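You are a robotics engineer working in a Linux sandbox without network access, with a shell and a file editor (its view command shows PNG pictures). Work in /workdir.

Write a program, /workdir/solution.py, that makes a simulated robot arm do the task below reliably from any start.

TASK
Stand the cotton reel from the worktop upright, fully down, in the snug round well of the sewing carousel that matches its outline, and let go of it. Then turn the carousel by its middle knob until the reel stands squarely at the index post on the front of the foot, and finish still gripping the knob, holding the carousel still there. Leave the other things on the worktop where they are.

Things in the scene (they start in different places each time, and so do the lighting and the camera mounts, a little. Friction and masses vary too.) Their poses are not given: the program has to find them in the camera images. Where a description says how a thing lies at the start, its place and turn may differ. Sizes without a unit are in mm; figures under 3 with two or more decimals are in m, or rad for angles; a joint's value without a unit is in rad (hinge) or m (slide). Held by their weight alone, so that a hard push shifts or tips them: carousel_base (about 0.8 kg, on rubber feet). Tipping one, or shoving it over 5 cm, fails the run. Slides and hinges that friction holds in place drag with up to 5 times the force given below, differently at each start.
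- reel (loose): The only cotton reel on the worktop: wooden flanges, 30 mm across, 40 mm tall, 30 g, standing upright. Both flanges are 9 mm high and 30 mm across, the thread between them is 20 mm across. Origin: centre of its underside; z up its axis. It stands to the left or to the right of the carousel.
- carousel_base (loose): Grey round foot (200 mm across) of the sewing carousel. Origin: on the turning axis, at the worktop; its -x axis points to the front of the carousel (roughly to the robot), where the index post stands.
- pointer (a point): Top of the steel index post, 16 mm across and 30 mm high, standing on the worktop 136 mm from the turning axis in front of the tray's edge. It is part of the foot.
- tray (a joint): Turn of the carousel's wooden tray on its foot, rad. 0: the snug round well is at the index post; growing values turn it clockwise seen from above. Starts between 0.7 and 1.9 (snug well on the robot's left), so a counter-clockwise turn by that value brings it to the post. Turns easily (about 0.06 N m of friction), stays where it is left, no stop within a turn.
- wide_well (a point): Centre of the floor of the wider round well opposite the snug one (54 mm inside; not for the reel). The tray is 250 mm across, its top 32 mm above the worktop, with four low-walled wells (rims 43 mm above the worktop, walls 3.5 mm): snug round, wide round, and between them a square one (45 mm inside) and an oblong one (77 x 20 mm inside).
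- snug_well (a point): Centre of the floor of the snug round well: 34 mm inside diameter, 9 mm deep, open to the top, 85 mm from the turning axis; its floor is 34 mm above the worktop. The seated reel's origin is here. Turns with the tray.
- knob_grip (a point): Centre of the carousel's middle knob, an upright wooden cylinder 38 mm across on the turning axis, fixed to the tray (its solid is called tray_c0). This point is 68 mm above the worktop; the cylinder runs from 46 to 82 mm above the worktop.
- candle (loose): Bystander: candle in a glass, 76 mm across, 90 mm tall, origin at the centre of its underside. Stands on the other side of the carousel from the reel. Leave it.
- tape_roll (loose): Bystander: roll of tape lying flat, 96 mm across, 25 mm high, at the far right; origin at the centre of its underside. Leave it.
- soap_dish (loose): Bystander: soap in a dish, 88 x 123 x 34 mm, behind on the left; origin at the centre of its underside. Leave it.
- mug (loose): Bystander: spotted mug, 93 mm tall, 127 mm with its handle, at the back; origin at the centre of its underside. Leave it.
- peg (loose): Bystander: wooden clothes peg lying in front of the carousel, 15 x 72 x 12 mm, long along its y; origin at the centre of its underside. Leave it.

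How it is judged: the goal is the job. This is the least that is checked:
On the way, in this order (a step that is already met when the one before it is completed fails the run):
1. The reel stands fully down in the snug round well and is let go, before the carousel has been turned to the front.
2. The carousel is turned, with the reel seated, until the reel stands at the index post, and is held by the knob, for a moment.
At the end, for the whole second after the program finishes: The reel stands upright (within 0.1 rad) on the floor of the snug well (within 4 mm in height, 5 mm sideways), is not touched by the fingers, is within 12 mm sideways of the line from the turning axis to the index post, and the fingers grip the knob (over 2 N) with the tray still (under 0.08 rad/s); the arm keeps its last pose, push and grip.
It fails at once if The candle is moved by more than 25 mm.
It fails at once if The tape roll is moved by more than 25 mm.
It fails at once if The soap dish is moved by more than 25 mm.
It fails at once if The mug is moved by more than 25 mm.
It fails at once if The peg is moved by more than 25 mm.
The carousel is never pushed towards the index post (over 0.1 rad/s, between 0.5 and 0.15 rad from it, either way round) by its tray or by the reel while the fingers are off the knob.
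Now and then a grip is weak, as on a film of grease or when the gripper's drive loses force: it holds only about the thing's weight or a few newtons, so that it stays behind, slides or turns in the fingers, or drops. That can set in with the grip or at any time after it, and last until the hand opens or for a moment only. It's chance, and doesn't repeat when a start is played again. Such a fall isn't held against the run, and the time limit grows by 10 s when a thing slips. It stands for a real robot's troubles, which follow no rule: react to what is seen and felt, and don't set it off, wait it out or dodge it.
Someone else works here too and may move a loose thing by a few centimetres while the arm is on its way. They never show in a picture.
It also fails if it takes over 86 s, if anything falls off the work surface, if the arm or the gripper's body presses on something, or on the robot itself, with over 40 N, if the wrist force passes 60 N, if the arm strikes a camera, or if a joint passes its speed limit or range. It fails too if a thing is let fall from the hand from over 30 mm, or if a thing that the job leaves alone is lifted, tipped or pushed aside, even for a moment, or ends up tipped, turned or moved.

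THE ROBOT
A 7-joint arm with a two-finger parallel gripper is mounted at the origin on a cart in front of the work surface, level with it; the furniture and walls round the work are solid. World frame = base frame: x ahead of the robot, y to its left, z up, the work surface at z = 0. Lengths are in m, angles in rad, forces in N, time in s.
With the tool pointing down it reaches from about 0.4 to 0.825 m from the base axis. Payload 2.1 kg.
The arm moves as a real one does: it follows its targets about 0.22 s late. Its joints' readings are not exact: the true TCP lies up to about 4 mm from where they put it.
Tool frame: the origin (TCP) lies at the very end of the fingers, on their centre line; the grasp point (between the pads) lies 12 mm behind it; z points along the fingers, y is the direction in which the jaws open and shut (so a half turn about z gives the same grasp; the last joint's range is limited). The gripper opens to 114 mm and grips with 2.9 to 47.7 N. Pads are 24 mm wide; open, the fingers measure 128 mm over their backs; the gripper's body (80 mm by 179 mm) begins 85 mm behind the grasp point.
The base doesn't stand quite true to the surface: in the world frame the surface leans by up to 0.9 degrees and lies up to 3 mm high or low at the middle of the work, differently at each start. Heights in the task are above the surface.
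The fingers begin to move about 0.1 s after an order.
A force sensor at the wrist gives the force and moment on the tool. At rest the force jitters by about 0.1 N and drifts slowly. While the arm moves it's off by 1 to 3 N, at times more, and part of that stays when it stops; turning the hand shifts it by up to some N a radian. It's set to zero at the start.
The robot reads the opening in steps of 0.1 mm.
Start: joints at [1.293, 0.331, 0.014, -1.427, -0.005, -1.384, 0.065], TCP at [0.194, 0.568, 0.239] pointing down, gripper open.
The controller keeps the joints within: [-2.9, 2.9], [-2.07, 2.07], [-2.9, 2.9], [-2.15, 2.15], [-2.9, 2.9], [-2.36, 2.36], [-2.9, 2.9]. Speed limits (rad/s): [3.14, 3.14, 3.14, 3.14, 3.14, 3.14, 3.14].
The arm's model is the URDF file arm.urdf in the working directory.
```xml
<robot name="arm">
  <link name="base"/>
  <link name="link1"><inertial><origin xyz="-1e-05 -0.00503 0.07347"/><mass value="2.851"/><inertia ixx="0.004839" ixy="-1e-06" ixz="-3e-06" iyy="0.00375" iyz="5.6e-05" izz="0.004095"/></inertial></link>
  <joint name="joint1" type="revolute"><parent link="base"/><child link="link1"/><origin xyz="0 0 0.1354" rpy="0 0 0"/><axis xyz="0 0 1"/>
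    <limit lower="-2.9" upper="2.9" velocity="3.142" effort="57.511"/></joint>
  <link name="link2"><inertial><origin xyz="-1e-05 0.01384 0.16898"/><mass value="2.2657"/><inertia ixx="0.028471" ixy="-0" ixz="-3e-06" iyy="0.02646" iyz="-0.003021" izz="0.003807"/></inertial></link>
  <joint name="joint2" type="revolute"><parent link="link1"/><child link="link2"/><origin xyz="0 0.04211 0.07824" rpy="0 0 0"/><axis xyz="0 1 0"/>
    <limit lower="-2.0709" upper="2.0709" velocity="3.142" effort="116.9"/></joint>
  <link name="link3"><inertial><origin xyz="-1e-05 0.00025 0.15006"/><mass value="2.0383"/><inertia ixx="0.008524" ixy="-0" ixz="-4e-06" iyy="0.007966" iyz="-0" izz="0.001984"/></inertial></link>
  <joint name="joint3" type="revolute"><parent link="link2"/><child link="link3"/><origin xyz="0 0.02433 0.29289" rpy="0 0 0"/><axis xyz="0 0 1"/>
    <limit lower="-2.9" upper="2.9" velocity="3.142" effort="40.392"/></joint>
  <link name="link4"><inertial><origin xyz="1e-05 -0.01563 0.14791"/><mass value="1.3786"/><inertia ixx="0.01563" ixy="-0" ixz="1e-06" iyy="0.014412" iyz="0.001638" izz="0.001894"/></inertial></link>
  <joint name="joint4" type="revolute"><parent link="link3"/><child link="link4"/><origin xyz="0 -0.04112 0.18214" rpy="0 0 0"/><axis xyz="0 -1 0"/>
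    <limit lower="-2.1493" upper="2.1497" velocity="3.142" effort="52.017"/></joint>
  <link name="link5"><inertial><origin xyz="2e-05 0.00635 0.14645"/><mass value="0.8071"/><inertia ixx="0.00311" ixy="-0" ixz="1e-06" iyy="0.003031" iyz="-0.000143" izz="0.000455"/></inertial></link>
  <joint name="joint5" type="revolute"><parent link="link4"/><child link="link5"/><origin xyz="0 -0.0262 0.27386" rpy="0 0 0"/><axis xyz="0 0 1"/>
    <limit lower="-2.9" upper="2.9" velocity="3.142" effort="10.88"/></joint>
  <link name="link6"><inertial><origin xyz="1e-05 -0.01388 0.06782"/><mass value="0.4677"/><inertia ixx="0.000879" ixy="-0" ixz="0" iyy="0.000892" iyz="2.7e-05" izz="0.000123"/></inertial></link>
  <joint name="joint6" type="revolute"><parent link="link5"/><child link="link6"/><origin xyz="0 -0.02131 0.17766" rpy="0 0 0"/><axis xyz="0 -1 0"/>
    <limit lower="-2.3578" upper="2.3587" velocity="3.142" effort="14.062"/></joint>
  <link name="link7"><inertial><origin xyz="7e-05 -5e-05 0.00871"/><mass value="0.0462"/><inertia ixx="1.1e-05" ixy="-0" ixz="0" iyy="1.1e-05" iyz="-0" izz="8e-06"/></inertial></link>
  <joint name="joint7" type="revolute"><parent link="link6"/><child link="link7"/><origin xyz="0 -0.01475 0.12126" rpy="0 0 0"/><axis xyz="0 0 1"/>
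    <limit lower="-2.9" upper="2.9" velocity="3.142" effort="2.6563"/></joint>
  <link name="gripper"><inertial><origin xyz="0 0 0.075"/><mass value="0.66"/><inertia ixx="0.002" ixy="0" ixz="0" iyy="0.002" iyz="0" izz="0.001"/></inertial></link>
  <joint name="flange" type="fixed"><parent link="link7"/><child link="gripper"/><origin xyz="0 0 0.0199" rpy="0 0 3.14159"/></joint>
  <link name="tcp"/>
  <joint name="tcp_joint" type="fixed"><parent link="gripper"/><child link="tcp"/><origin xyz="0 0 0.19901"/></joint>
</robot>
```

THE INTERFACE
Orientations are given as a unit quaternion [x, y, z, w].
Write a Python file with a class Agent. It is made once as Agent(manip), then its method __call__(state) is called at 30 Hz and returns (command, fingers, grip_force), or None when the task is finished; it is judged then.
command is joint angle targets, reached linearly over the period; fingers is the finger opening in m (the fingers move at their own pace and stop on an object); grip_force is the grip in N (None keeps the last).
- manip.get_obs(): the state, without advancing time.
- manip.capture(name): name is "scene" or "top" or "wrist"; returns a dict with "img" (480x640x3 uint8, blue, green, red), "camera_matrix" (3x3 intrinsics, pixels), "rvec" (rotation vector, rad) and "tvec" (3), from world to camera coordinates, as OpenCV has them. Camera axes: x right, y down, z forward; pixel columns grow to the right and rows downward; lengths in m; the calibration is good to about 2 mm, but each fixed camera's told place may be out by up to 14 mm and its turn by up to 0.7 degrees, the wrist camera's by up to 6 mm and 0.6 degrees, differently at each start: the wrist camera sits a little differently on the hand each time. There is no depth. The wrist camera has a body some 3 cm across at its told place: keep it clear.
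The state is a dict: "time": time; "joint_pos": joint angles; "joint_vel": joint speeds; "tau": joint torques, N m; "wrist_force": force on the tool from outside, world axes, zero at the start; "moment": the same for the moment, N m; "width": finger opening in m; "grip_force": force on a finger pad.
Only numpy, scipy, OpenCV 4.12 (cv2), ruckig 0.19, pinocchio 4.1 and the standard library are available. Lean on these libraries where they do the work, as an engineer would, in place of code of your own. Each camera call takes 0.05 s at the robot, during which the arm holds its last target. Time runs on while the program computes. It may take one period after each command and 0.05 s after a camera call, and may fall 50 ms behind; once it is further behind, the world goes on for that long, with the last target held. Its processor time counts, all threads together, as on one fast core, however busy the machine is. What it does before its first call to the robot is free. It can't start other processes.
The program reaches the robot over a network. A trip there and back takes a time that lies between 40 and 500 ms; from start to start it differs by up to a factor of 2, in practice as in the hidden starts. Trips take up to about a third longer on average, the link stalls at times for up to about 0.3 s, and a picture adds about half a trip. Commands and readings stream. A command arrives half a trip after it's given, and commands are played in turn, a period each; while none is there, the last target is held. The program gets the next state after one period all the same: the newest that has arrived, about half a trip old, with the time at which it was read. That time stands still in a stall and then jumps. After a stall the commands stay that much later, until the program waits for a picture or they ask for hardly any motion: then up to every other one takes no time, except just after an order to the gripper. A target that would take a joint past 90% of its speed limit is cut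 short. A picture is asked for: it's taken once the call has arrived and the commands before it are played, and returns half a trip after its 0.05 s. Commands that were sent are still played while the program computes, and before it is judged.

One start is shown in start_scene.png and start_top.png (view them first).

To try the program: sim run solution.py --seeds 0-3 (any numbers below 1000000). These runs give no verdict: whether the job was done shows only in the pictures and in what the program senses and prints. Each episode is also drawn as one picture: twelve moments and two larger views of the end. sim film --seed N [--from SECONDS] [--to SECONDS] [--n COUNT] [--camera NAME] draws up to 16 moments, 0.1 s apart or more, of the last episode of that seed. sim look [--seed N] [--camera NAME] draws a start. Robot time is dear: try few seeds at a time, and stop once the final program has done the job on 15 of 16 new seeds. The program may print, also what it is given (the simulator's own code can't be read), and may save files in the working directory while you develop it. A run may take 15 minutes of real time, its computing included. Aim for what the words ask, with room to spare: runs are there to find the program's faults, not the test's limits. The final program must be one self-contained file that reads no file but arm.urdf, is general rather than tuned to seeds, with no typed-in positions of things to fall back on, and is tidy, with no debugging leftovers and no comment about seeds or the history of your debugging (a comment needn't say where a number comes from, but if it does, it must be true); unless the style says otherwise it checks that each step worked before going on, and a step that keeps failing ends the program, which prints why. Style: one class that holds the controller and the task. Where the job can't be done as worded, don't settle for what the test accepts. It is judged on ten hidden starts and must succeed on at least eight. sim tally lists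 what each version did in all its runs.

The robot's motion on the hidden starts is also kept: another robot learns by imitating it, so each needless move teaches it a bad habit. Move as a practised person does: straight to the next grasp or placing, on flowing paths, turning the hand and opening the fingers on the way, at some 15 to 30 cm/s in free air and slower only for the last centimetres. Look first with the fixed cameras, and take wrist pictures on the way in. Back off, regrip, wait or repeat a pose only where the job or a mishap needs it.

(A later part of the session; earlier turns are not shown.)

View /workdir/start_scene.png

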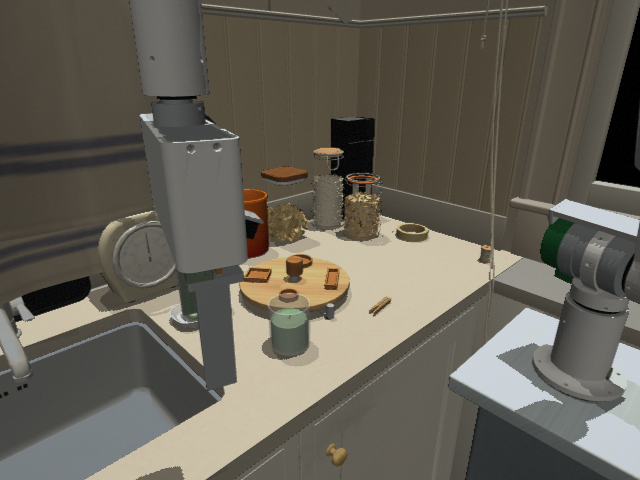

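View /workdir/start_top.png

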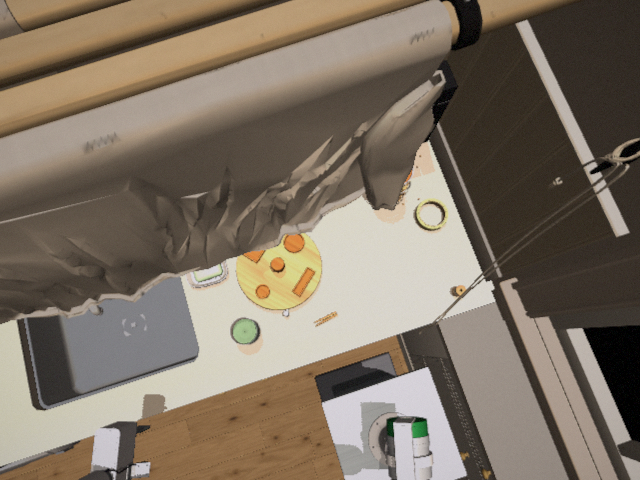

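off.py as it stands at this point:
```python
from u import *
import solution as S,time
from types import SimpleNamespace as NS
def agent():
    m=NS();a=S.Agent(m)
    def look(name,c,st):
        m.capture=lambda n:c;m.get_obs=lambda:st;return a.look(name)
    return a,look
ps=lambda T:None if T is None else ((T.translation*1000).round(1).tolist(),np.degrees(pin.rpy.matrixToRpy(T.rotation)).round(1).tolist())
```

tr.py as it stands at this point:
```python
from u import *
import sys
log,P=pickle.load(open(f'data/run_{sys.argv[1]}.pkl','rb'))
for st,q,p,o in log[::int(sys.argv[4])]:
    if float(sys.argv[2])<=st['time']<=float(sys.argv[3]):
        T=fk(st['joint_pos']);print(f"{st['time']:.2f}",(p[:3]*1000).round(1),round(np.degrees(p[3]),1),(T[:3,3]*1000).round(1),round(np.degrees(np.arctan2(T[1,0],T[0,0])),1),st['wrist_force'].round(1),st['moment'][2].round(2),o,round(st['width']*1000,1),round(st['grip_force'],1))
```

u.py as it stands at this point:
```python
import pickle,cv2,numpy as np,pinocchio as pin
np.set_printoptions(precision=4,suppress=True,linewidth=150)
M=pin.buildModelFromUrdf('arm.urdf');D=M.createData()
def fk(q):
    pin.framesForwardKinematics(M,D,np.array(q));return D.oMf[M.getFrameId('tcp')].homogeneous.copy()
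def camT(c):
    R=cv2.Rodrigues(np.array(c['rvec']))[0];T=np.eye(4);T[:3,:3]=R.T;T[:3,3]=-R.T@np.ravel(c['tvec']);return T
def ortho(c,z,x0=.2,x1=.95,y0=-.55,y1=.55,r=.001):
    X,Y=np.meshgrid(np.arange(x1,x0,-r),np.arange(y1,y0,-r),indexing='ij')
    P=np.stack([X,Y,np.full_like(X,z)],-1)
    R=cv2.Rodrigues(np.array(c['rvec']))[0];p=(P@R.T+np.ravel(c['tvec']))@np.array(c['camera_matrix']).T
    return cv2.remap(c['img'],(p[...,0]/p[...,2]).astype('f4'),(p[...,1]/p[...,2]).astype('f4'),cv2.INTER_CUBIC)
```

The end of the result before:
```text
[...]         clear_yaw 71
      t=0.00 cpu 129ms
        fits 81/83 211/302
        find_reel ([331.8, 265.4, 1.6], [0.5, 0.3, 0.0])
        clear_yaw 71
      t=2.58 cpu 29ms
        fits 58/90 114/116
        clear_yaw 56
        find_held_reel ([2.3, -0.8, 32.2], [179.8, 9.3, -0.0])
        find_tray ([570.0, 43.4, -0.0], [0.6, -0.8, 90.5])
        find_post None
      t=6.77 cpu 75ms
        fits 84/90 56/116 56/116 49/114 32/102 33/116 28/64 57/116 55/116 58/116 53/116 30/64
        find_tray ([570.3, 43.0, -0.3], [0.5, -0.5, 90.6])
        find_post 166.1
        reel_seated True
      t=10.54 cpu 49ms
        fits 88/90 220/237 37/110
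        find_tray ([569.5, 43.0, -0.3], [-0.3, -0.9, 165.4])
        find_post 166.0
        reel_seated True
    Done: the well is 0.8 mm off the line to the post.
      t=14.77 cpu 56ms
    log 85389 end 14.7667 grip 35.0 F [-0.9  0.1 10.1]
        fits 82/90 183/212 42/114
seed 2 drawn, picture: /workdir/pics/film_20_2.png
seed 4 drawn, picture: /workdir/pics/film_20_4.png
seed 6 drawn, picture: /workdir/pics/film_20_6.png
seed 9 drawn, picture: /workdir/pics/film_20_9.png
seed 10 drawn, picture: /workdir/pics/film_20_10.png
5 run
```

```bash
cd /workdir; sim film --seed 9 --from 5.6 --to 6.85 --n 4 --camera wrist;  sim film --seed 9 --from 6.2 --to 6.85 --n 4 --camera scene; python3 -c "
from off import *
O=[]
for k in(85389,60545,28771,42181):
    log,P=pickle.load(open(f'data/run_{k}.pkl','rb'));a,look=agent()
    for p in P[1:4]: v=look(*p[:3])
    fits=[];al=a.align
    def al2(*x,**k):
        r=al(*x,**k);fits.append(r);return r
    a.align=al2;h=a.find_held_reel(v,pin.SE3(np.eye(3),np.array([0,0,.021])));print(ps(h))
    c=(slice(220,380),slice(230,390));im=(255*(P[3][1]['img'][c]/255)**.7).astype('u1');w=cv2.resize(cv2.applyColorMap(np.clip(v.wood[c]*150+20,0,255).astype('u1'),cv2.COLORMAP_TURBO),None,fx=4,fy=4)
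    f=fits[0];U=a.project(v,a.apply(f.pose,a.reel_outline(f.pose.actInv(v.camera.translation))[0]))
    for u,g in zip(U-[230,220],f.good): cv2.circle(w,tuple(int(round(x*4+1.5)) for x in u),2,(0,0,0) if g else (255,255,255),-1)
    O.append(np.vstack([cv2.resize(im,None,fx=4,fy=4),w]))
cv2.imwrite('m.png',np.hstack(O))
log,P=pickle.load(open('data/survey.pkl','rb'));a,look=agent();look('wrist',*P[0][:2]);a.tray=pin.SE3(np.eye(3),np.array([.58,.12,0]));a.post=3
for i in (18,20,): v=look('wrist',*P[i][:2]);a.update_carousel(v,False);print(ps(a.tray),a.reel_seated(v))
"; python3 tr.py 85389 6.5 9.5 3; grep -n "def reel_seated" -A12 solution.py
```

View /workdir/m.png

View /workdir/pics/film_20_9.png

```text
picture: /workdir/pics/part_0_9.png
picture: /workdir/pics/part_1_9.png
([2.3, -0.8, 32.2], [179.8, 9.3, -0.0])
([0.6, 0.0, 24.3], [179.7, 1.0, -0.0])
([-0.6, -0.2, 22.2], [-179.7, -0.0, -0.0])
([0.4, -0.4, 22.3], [-179.6, 0.3, 0.0])
([567.5, 123.8, 1.2], [0.3, -0.7, 64.5]) False
([567.6, 123.4, 1.1], [0.2, -0.5, 64.6]) True
6.59 [568.5 130.6  84.5] 55.8 [478.3 182.4 124.9] 61.7 [-0.   0.3 -0.4] 0.0 0.0 26.8 12.0
6.66 [568.5 130.6  83. ] 55.8 [494.2 173.4 124.9] 60.7 [ 0.9 -0.5 -1. ] 0.0 0.0 26.8 12.0
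7.37 [568.5 130.6  83.1] 55.8 [568.4 131.8  84.7] 55.9 [ 0.4 -0.1 -0.2] -0.0 0.0 26.8 12.0
7.47 [568.9 130.5  84.2] 55.8 [568.6 132.8  84.1] 56.0 [ 0.3  0.  -0.1] 0.01 0.0 26.8 12.0
7.56 [570.  130.1  87.2] 55.8 [568.7 132.8  83.8] 56.0 [ 0.2 -0.2 -0.2] -0.01 0.0 26.8 12.0
7.63 [571.3 129.7  90.8] 55.8 [568.9 132.2  83.8] 56.0 [ 0.3 -0.1 -0.3] -0.01 0.0 26.8 12.0
7.77 [572.2 129.4  90.6] 55.8 [569.  131.2  83.5] 55.9 [ 0.5 -0.1 -0.1] -0.0 0.0 26.8 12.0
7.86 [572.3 129.4  86.9] 55.8 [566.5 129.8  83. ] 55.8 [ 0.3 -0.3 -0.2] -0.0 0.0 26.8 12.0
7.96 [572.3 129.4  83.9] 55.8 [567.3 128.4  84.6] 55.7 [ 0.  -0.6 -0.1] 0.02 0.0 26.8 12.0
8.06 [572.3 129.4  80.9] 55.8 [570.8 127.6  87.1] 55.6 [ 0.2 -0.3 -0.1] -0.0 0.0 26.8 12.0
8.18 [572.3 129.4  77.9] 55.8 [572.1 128.1  88.3] 55.7 [0.4 0.1 0.1] 0.01 0.0 26.8 12.0
8.26 [572.3 129.4  74.9] 55.8 [572.2 128.9  87.3] 55.8 [0.3 0.1 0.1] -0.0 0.0 26.8 12.0
8.36 [572.3 129.4  71.9] 55.8 [572.3 128.5  85.5] 55.8 [ 0.3 -0.1  0.1] -0.01 0.0 26.8 12.0
8.47 [572.3 129.4  68.9] 55.8 [572.  129.7  82.8] 55.9 [ 0.3 -0.1 -0.1] -0.0 0.0 26.8 12.0
8.57 [572.3 129.4  66.8] 55.8 [572.7 130.5  80.7] 56.0 [ 0.4 -0.1 -0.1] -0.0 0.0 26.8 12.0
8.68 [572.3 129.4  66.6] 55.8 [574.1 130.9  78.7] 56.0 [ 0.6 -0.1  0.1] -0.01 0.0 26.8 12.0
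8.73 [572.3 129.4  66.6] 55.8 [574.  130.7  76.9] 56.0 [ 0.4 -0.1 -0.2] 0.0 0.0 26.8 12.0
8.88 [572.3 129.4  66.6] 55.8 [573.2 130.   72.1] 55.9 [ 0.1 -0.  -0.2] -0.0 0.0 26.8 12.0
8.97 [572.3 129.4  66.6] 55.8 [572.8 129.7  69.5] 55.9 [ 0.2 -0.2 -0.4] 0.0 0.0 26.8 12.0
9.07 [572.3 129.4  66.6] 55.8 [572.6 129.5  67.8] 55.9 [ 0.5 -0.2 -0.2] 0.0 0.06 26.8 12.0
9.15 [572.3 129.4  66.6] 55.8 [572.5 129.4  67.3] 55.9 [ 0.5 -0.1 -0.1] -0.0 0.06 26.8 12.0
9.28 [572.3 129.4  66.6] 55.8 [572.5 129.4  66.9] 55.9 [ 0.4 -0.4 -0.4] 0.0 0.06 26.8 12.0
9.34 [572.3 129.4  66.6] 55.8 [572.5 129.4  66.8] 55.9 [ 0.4 -0.3 -0.3] 0.01 0.06 26.8 12.0
9.47 [572.3 129.4  66.9] 55.8 [572.4 129.3  66.8] 55.9 [ 0.5 -0.2 -0.2] 0.0 0.06 37.2 0.0
799:    def reel_seated(self, view):
800-        """Whether the reel's thread shows where it should under the top flange, over the snug well."""
801-        fit = self.align(view, self.reel_outline, self.tray * SEAT,
802-                         self.doubt(0.002, 0.002, 5e-4, 1e-3, 1e-3, 1e-4), (3, 2))
803-        return fit.good.sum() >= 16 and self.in_snug_well(fit.pose)
804-
805-    def clutter(self, view, reel):
806-        """Places round the reel where a fingertip has no room."""
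807-        centre = reel.act(REEL_H / 2 * UP)
808-        if centre[2] > TRAY_TOP:
809-            return self.tray.translation[:2] + self.circle(KNOB_R, 24)[0]
810-        plan = self.floor_plan(view, TRAY_TOP, centre[:2], (0.07, 0.07))
811-        other = ((plan.wood > 0.25) | (plan.wood < -0.09)).astype(np.uint8)
```

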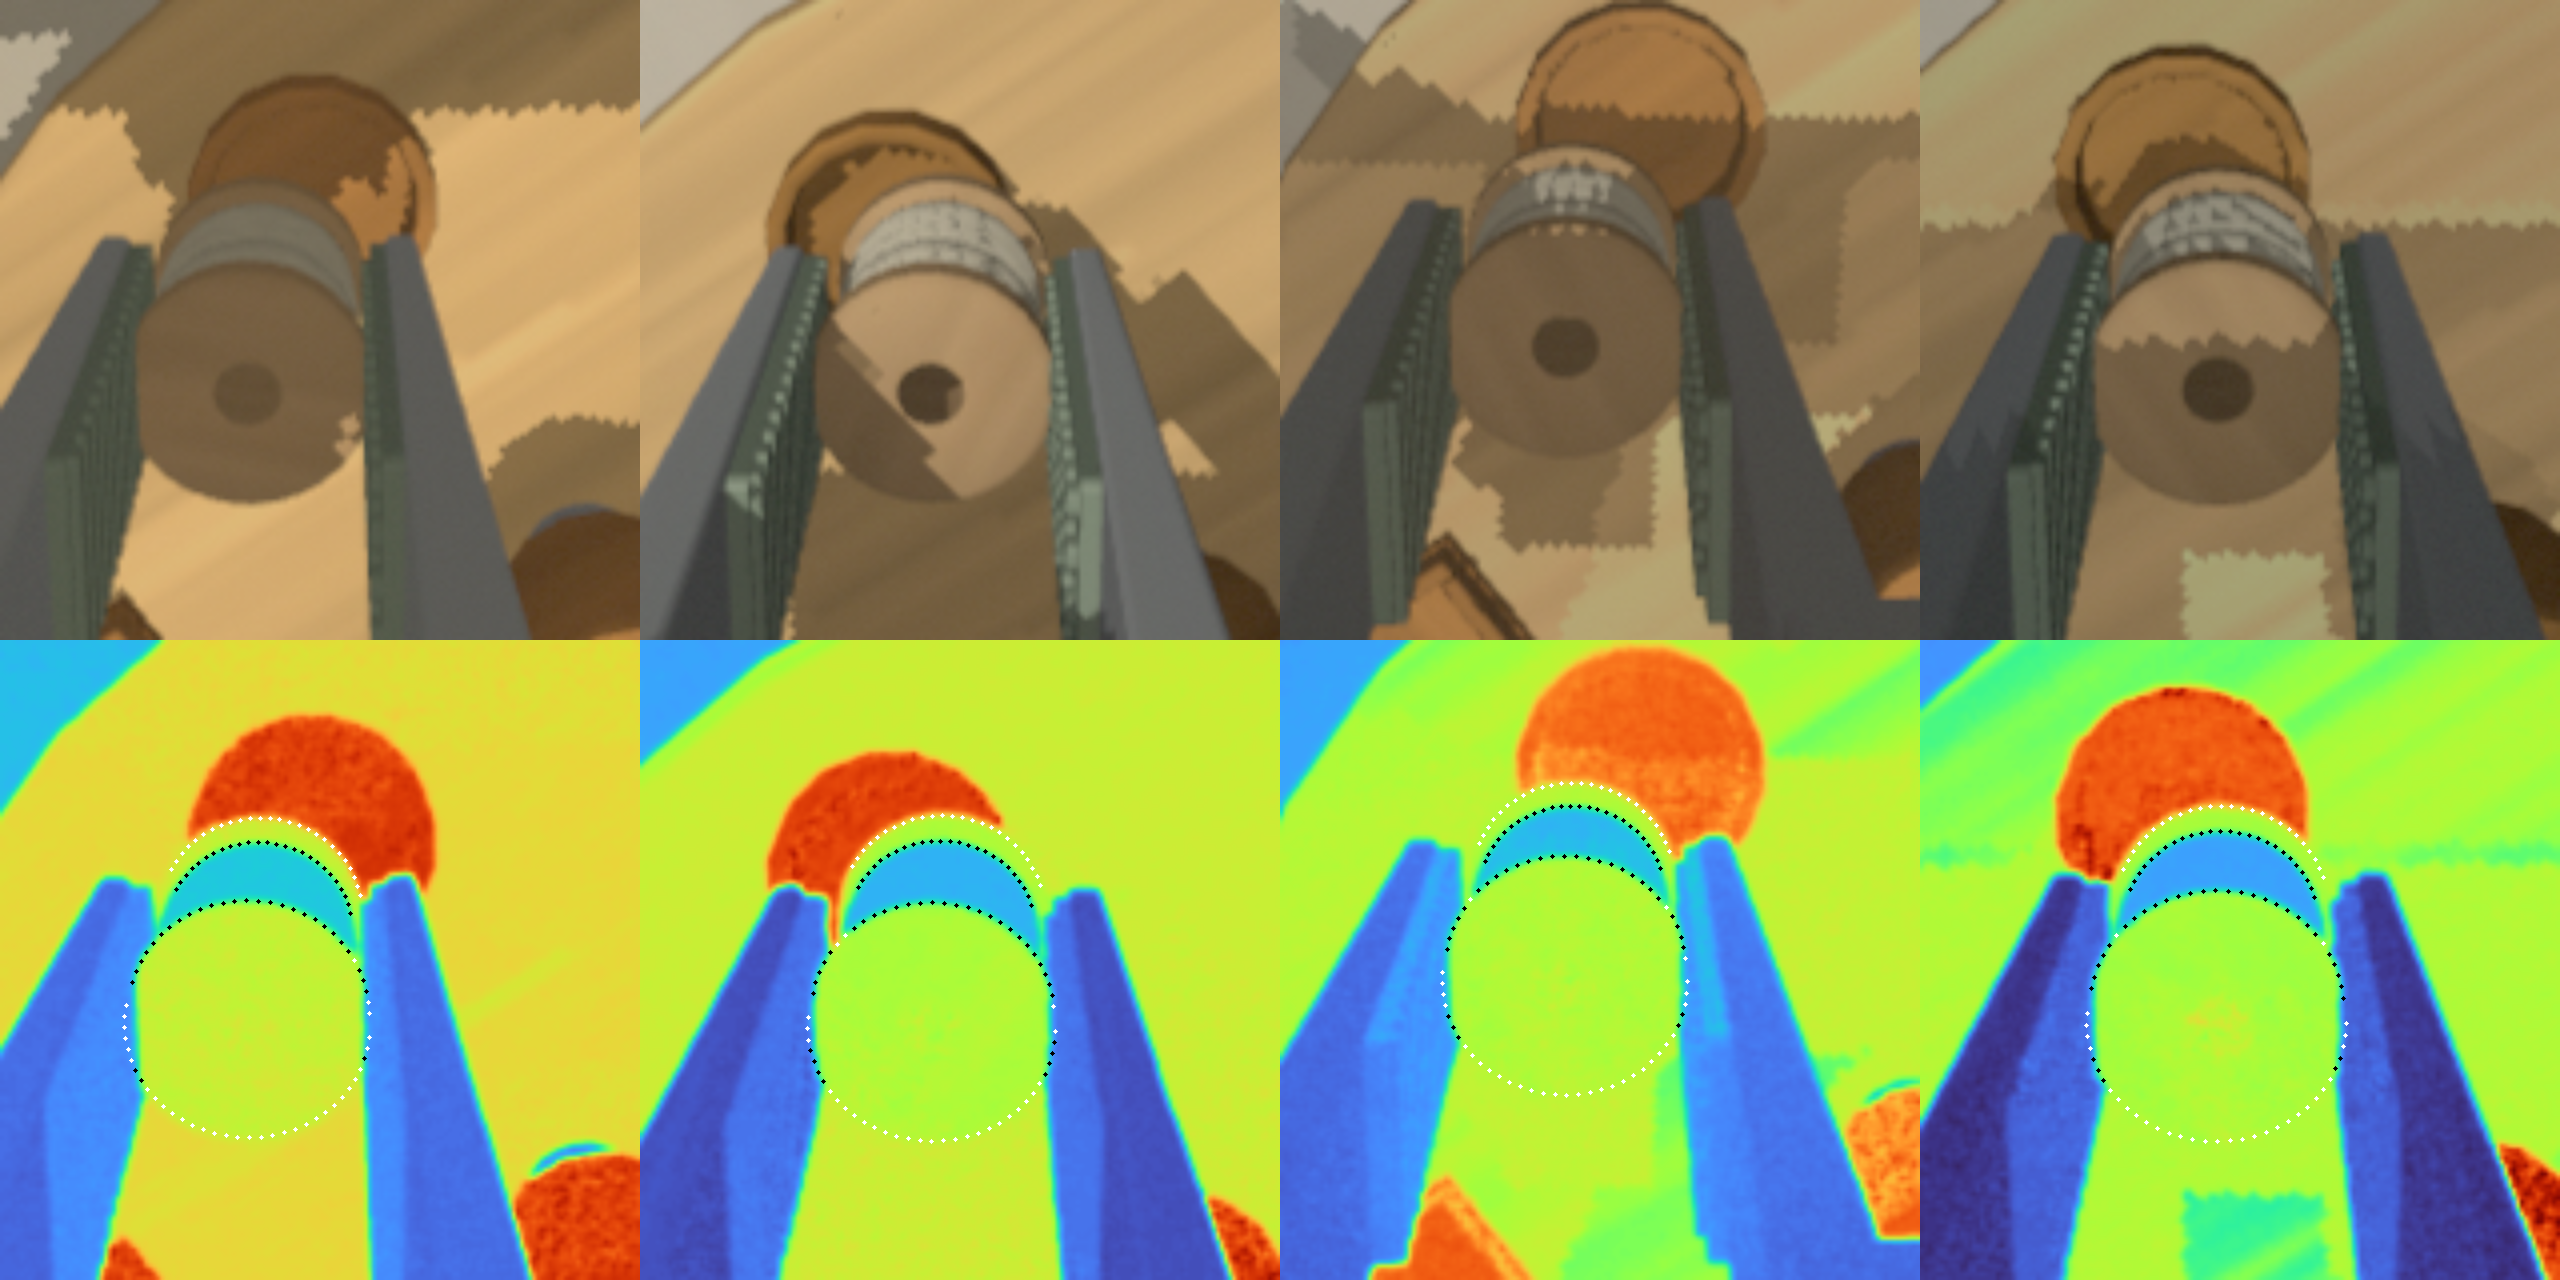

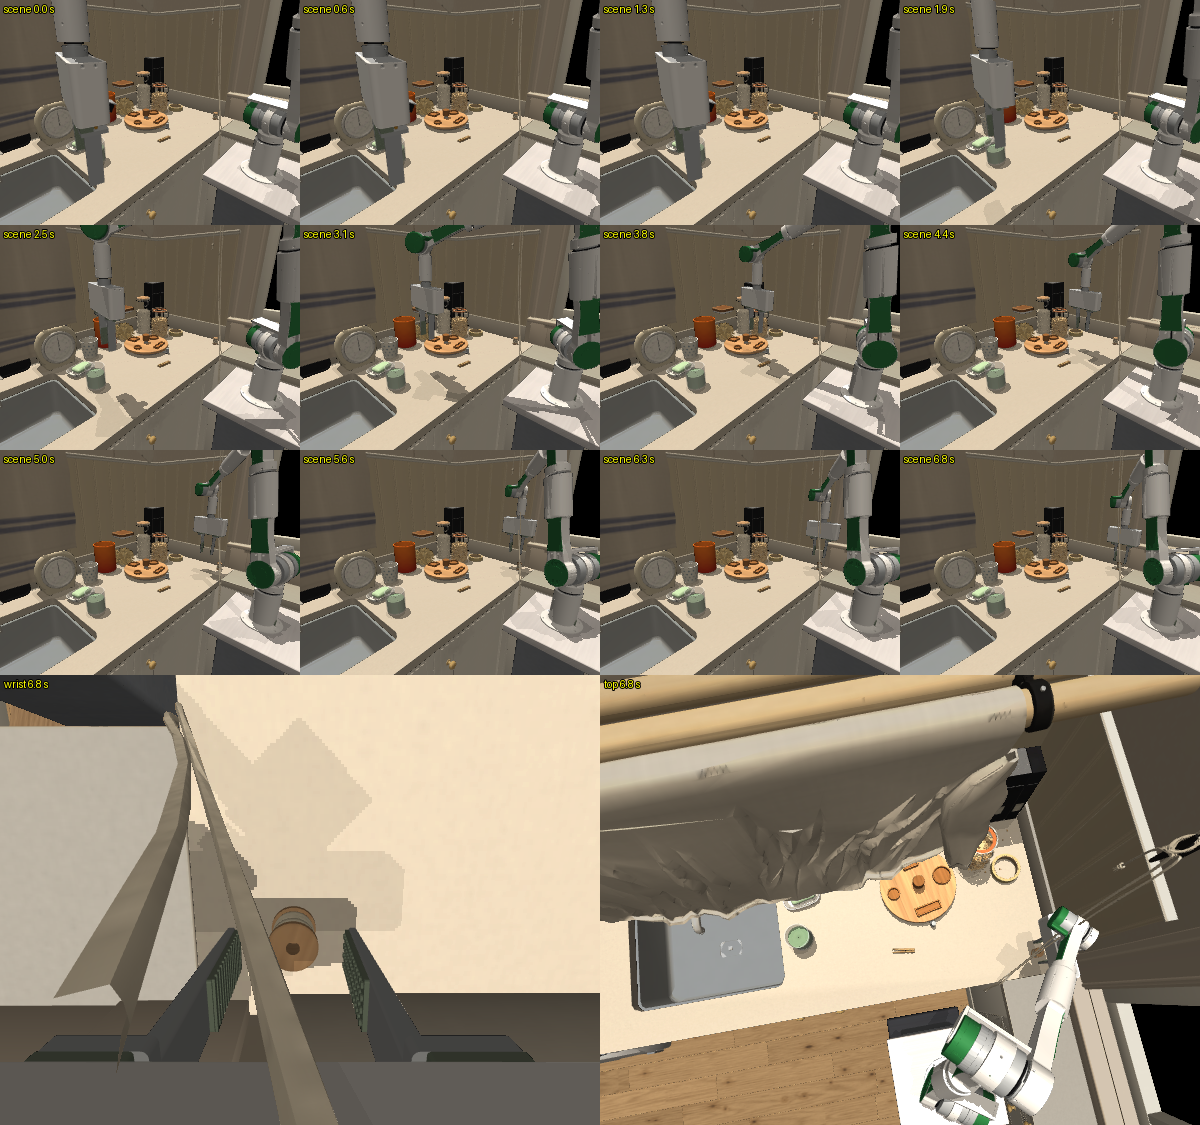

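```bash
cd /workdir; python3 -c "
from u import *
O=[]
for i in (0,9):
  d=pickle.load(open(f'data/s{i}.pkl','rb'))
  O.append(np.hstack([cv2.resize((255*(d[c]['img'][v:v+160,u:u+160]/255)**.7).astype('u1'),None,fx=5,fy=5,interpolation=cv2.INTER_CUBIC) for c,u,v in(('scene',450,130),('top',440,220))]))
  for c,u,v,j in(('scene',450,130,0),('top',440,220,1)):
    C=np.linalg.inv(camT(d[c]))
    for p,col in(([.30,-.40,0],(0,0,255)),([.30,-.40,.12],(0,255,0)),([.30,-.38,.12],(255,0,0)),([.1,-.38,.12],(255,0,0)),([.30,-.40,.4],(0,255,255))):
      x=d[c]['camera_matrix']@(C@np.r_[p,1])[:3];x=(x[:2]/x[2]-[u,v])*5+2
      if 0<x[0]<800: cv2.circle(O[-1],(int(x[0])+800*j,int(x[1])),5,col,-1)
cv2.imwrite('m.png',np.vstack(O))
"; wc -l solution.py; grep -c "def " solution.py; grep "def " solution.py | sort | uniq -d
```

View /workdir/m.png

```text
813 solution.py
69
```

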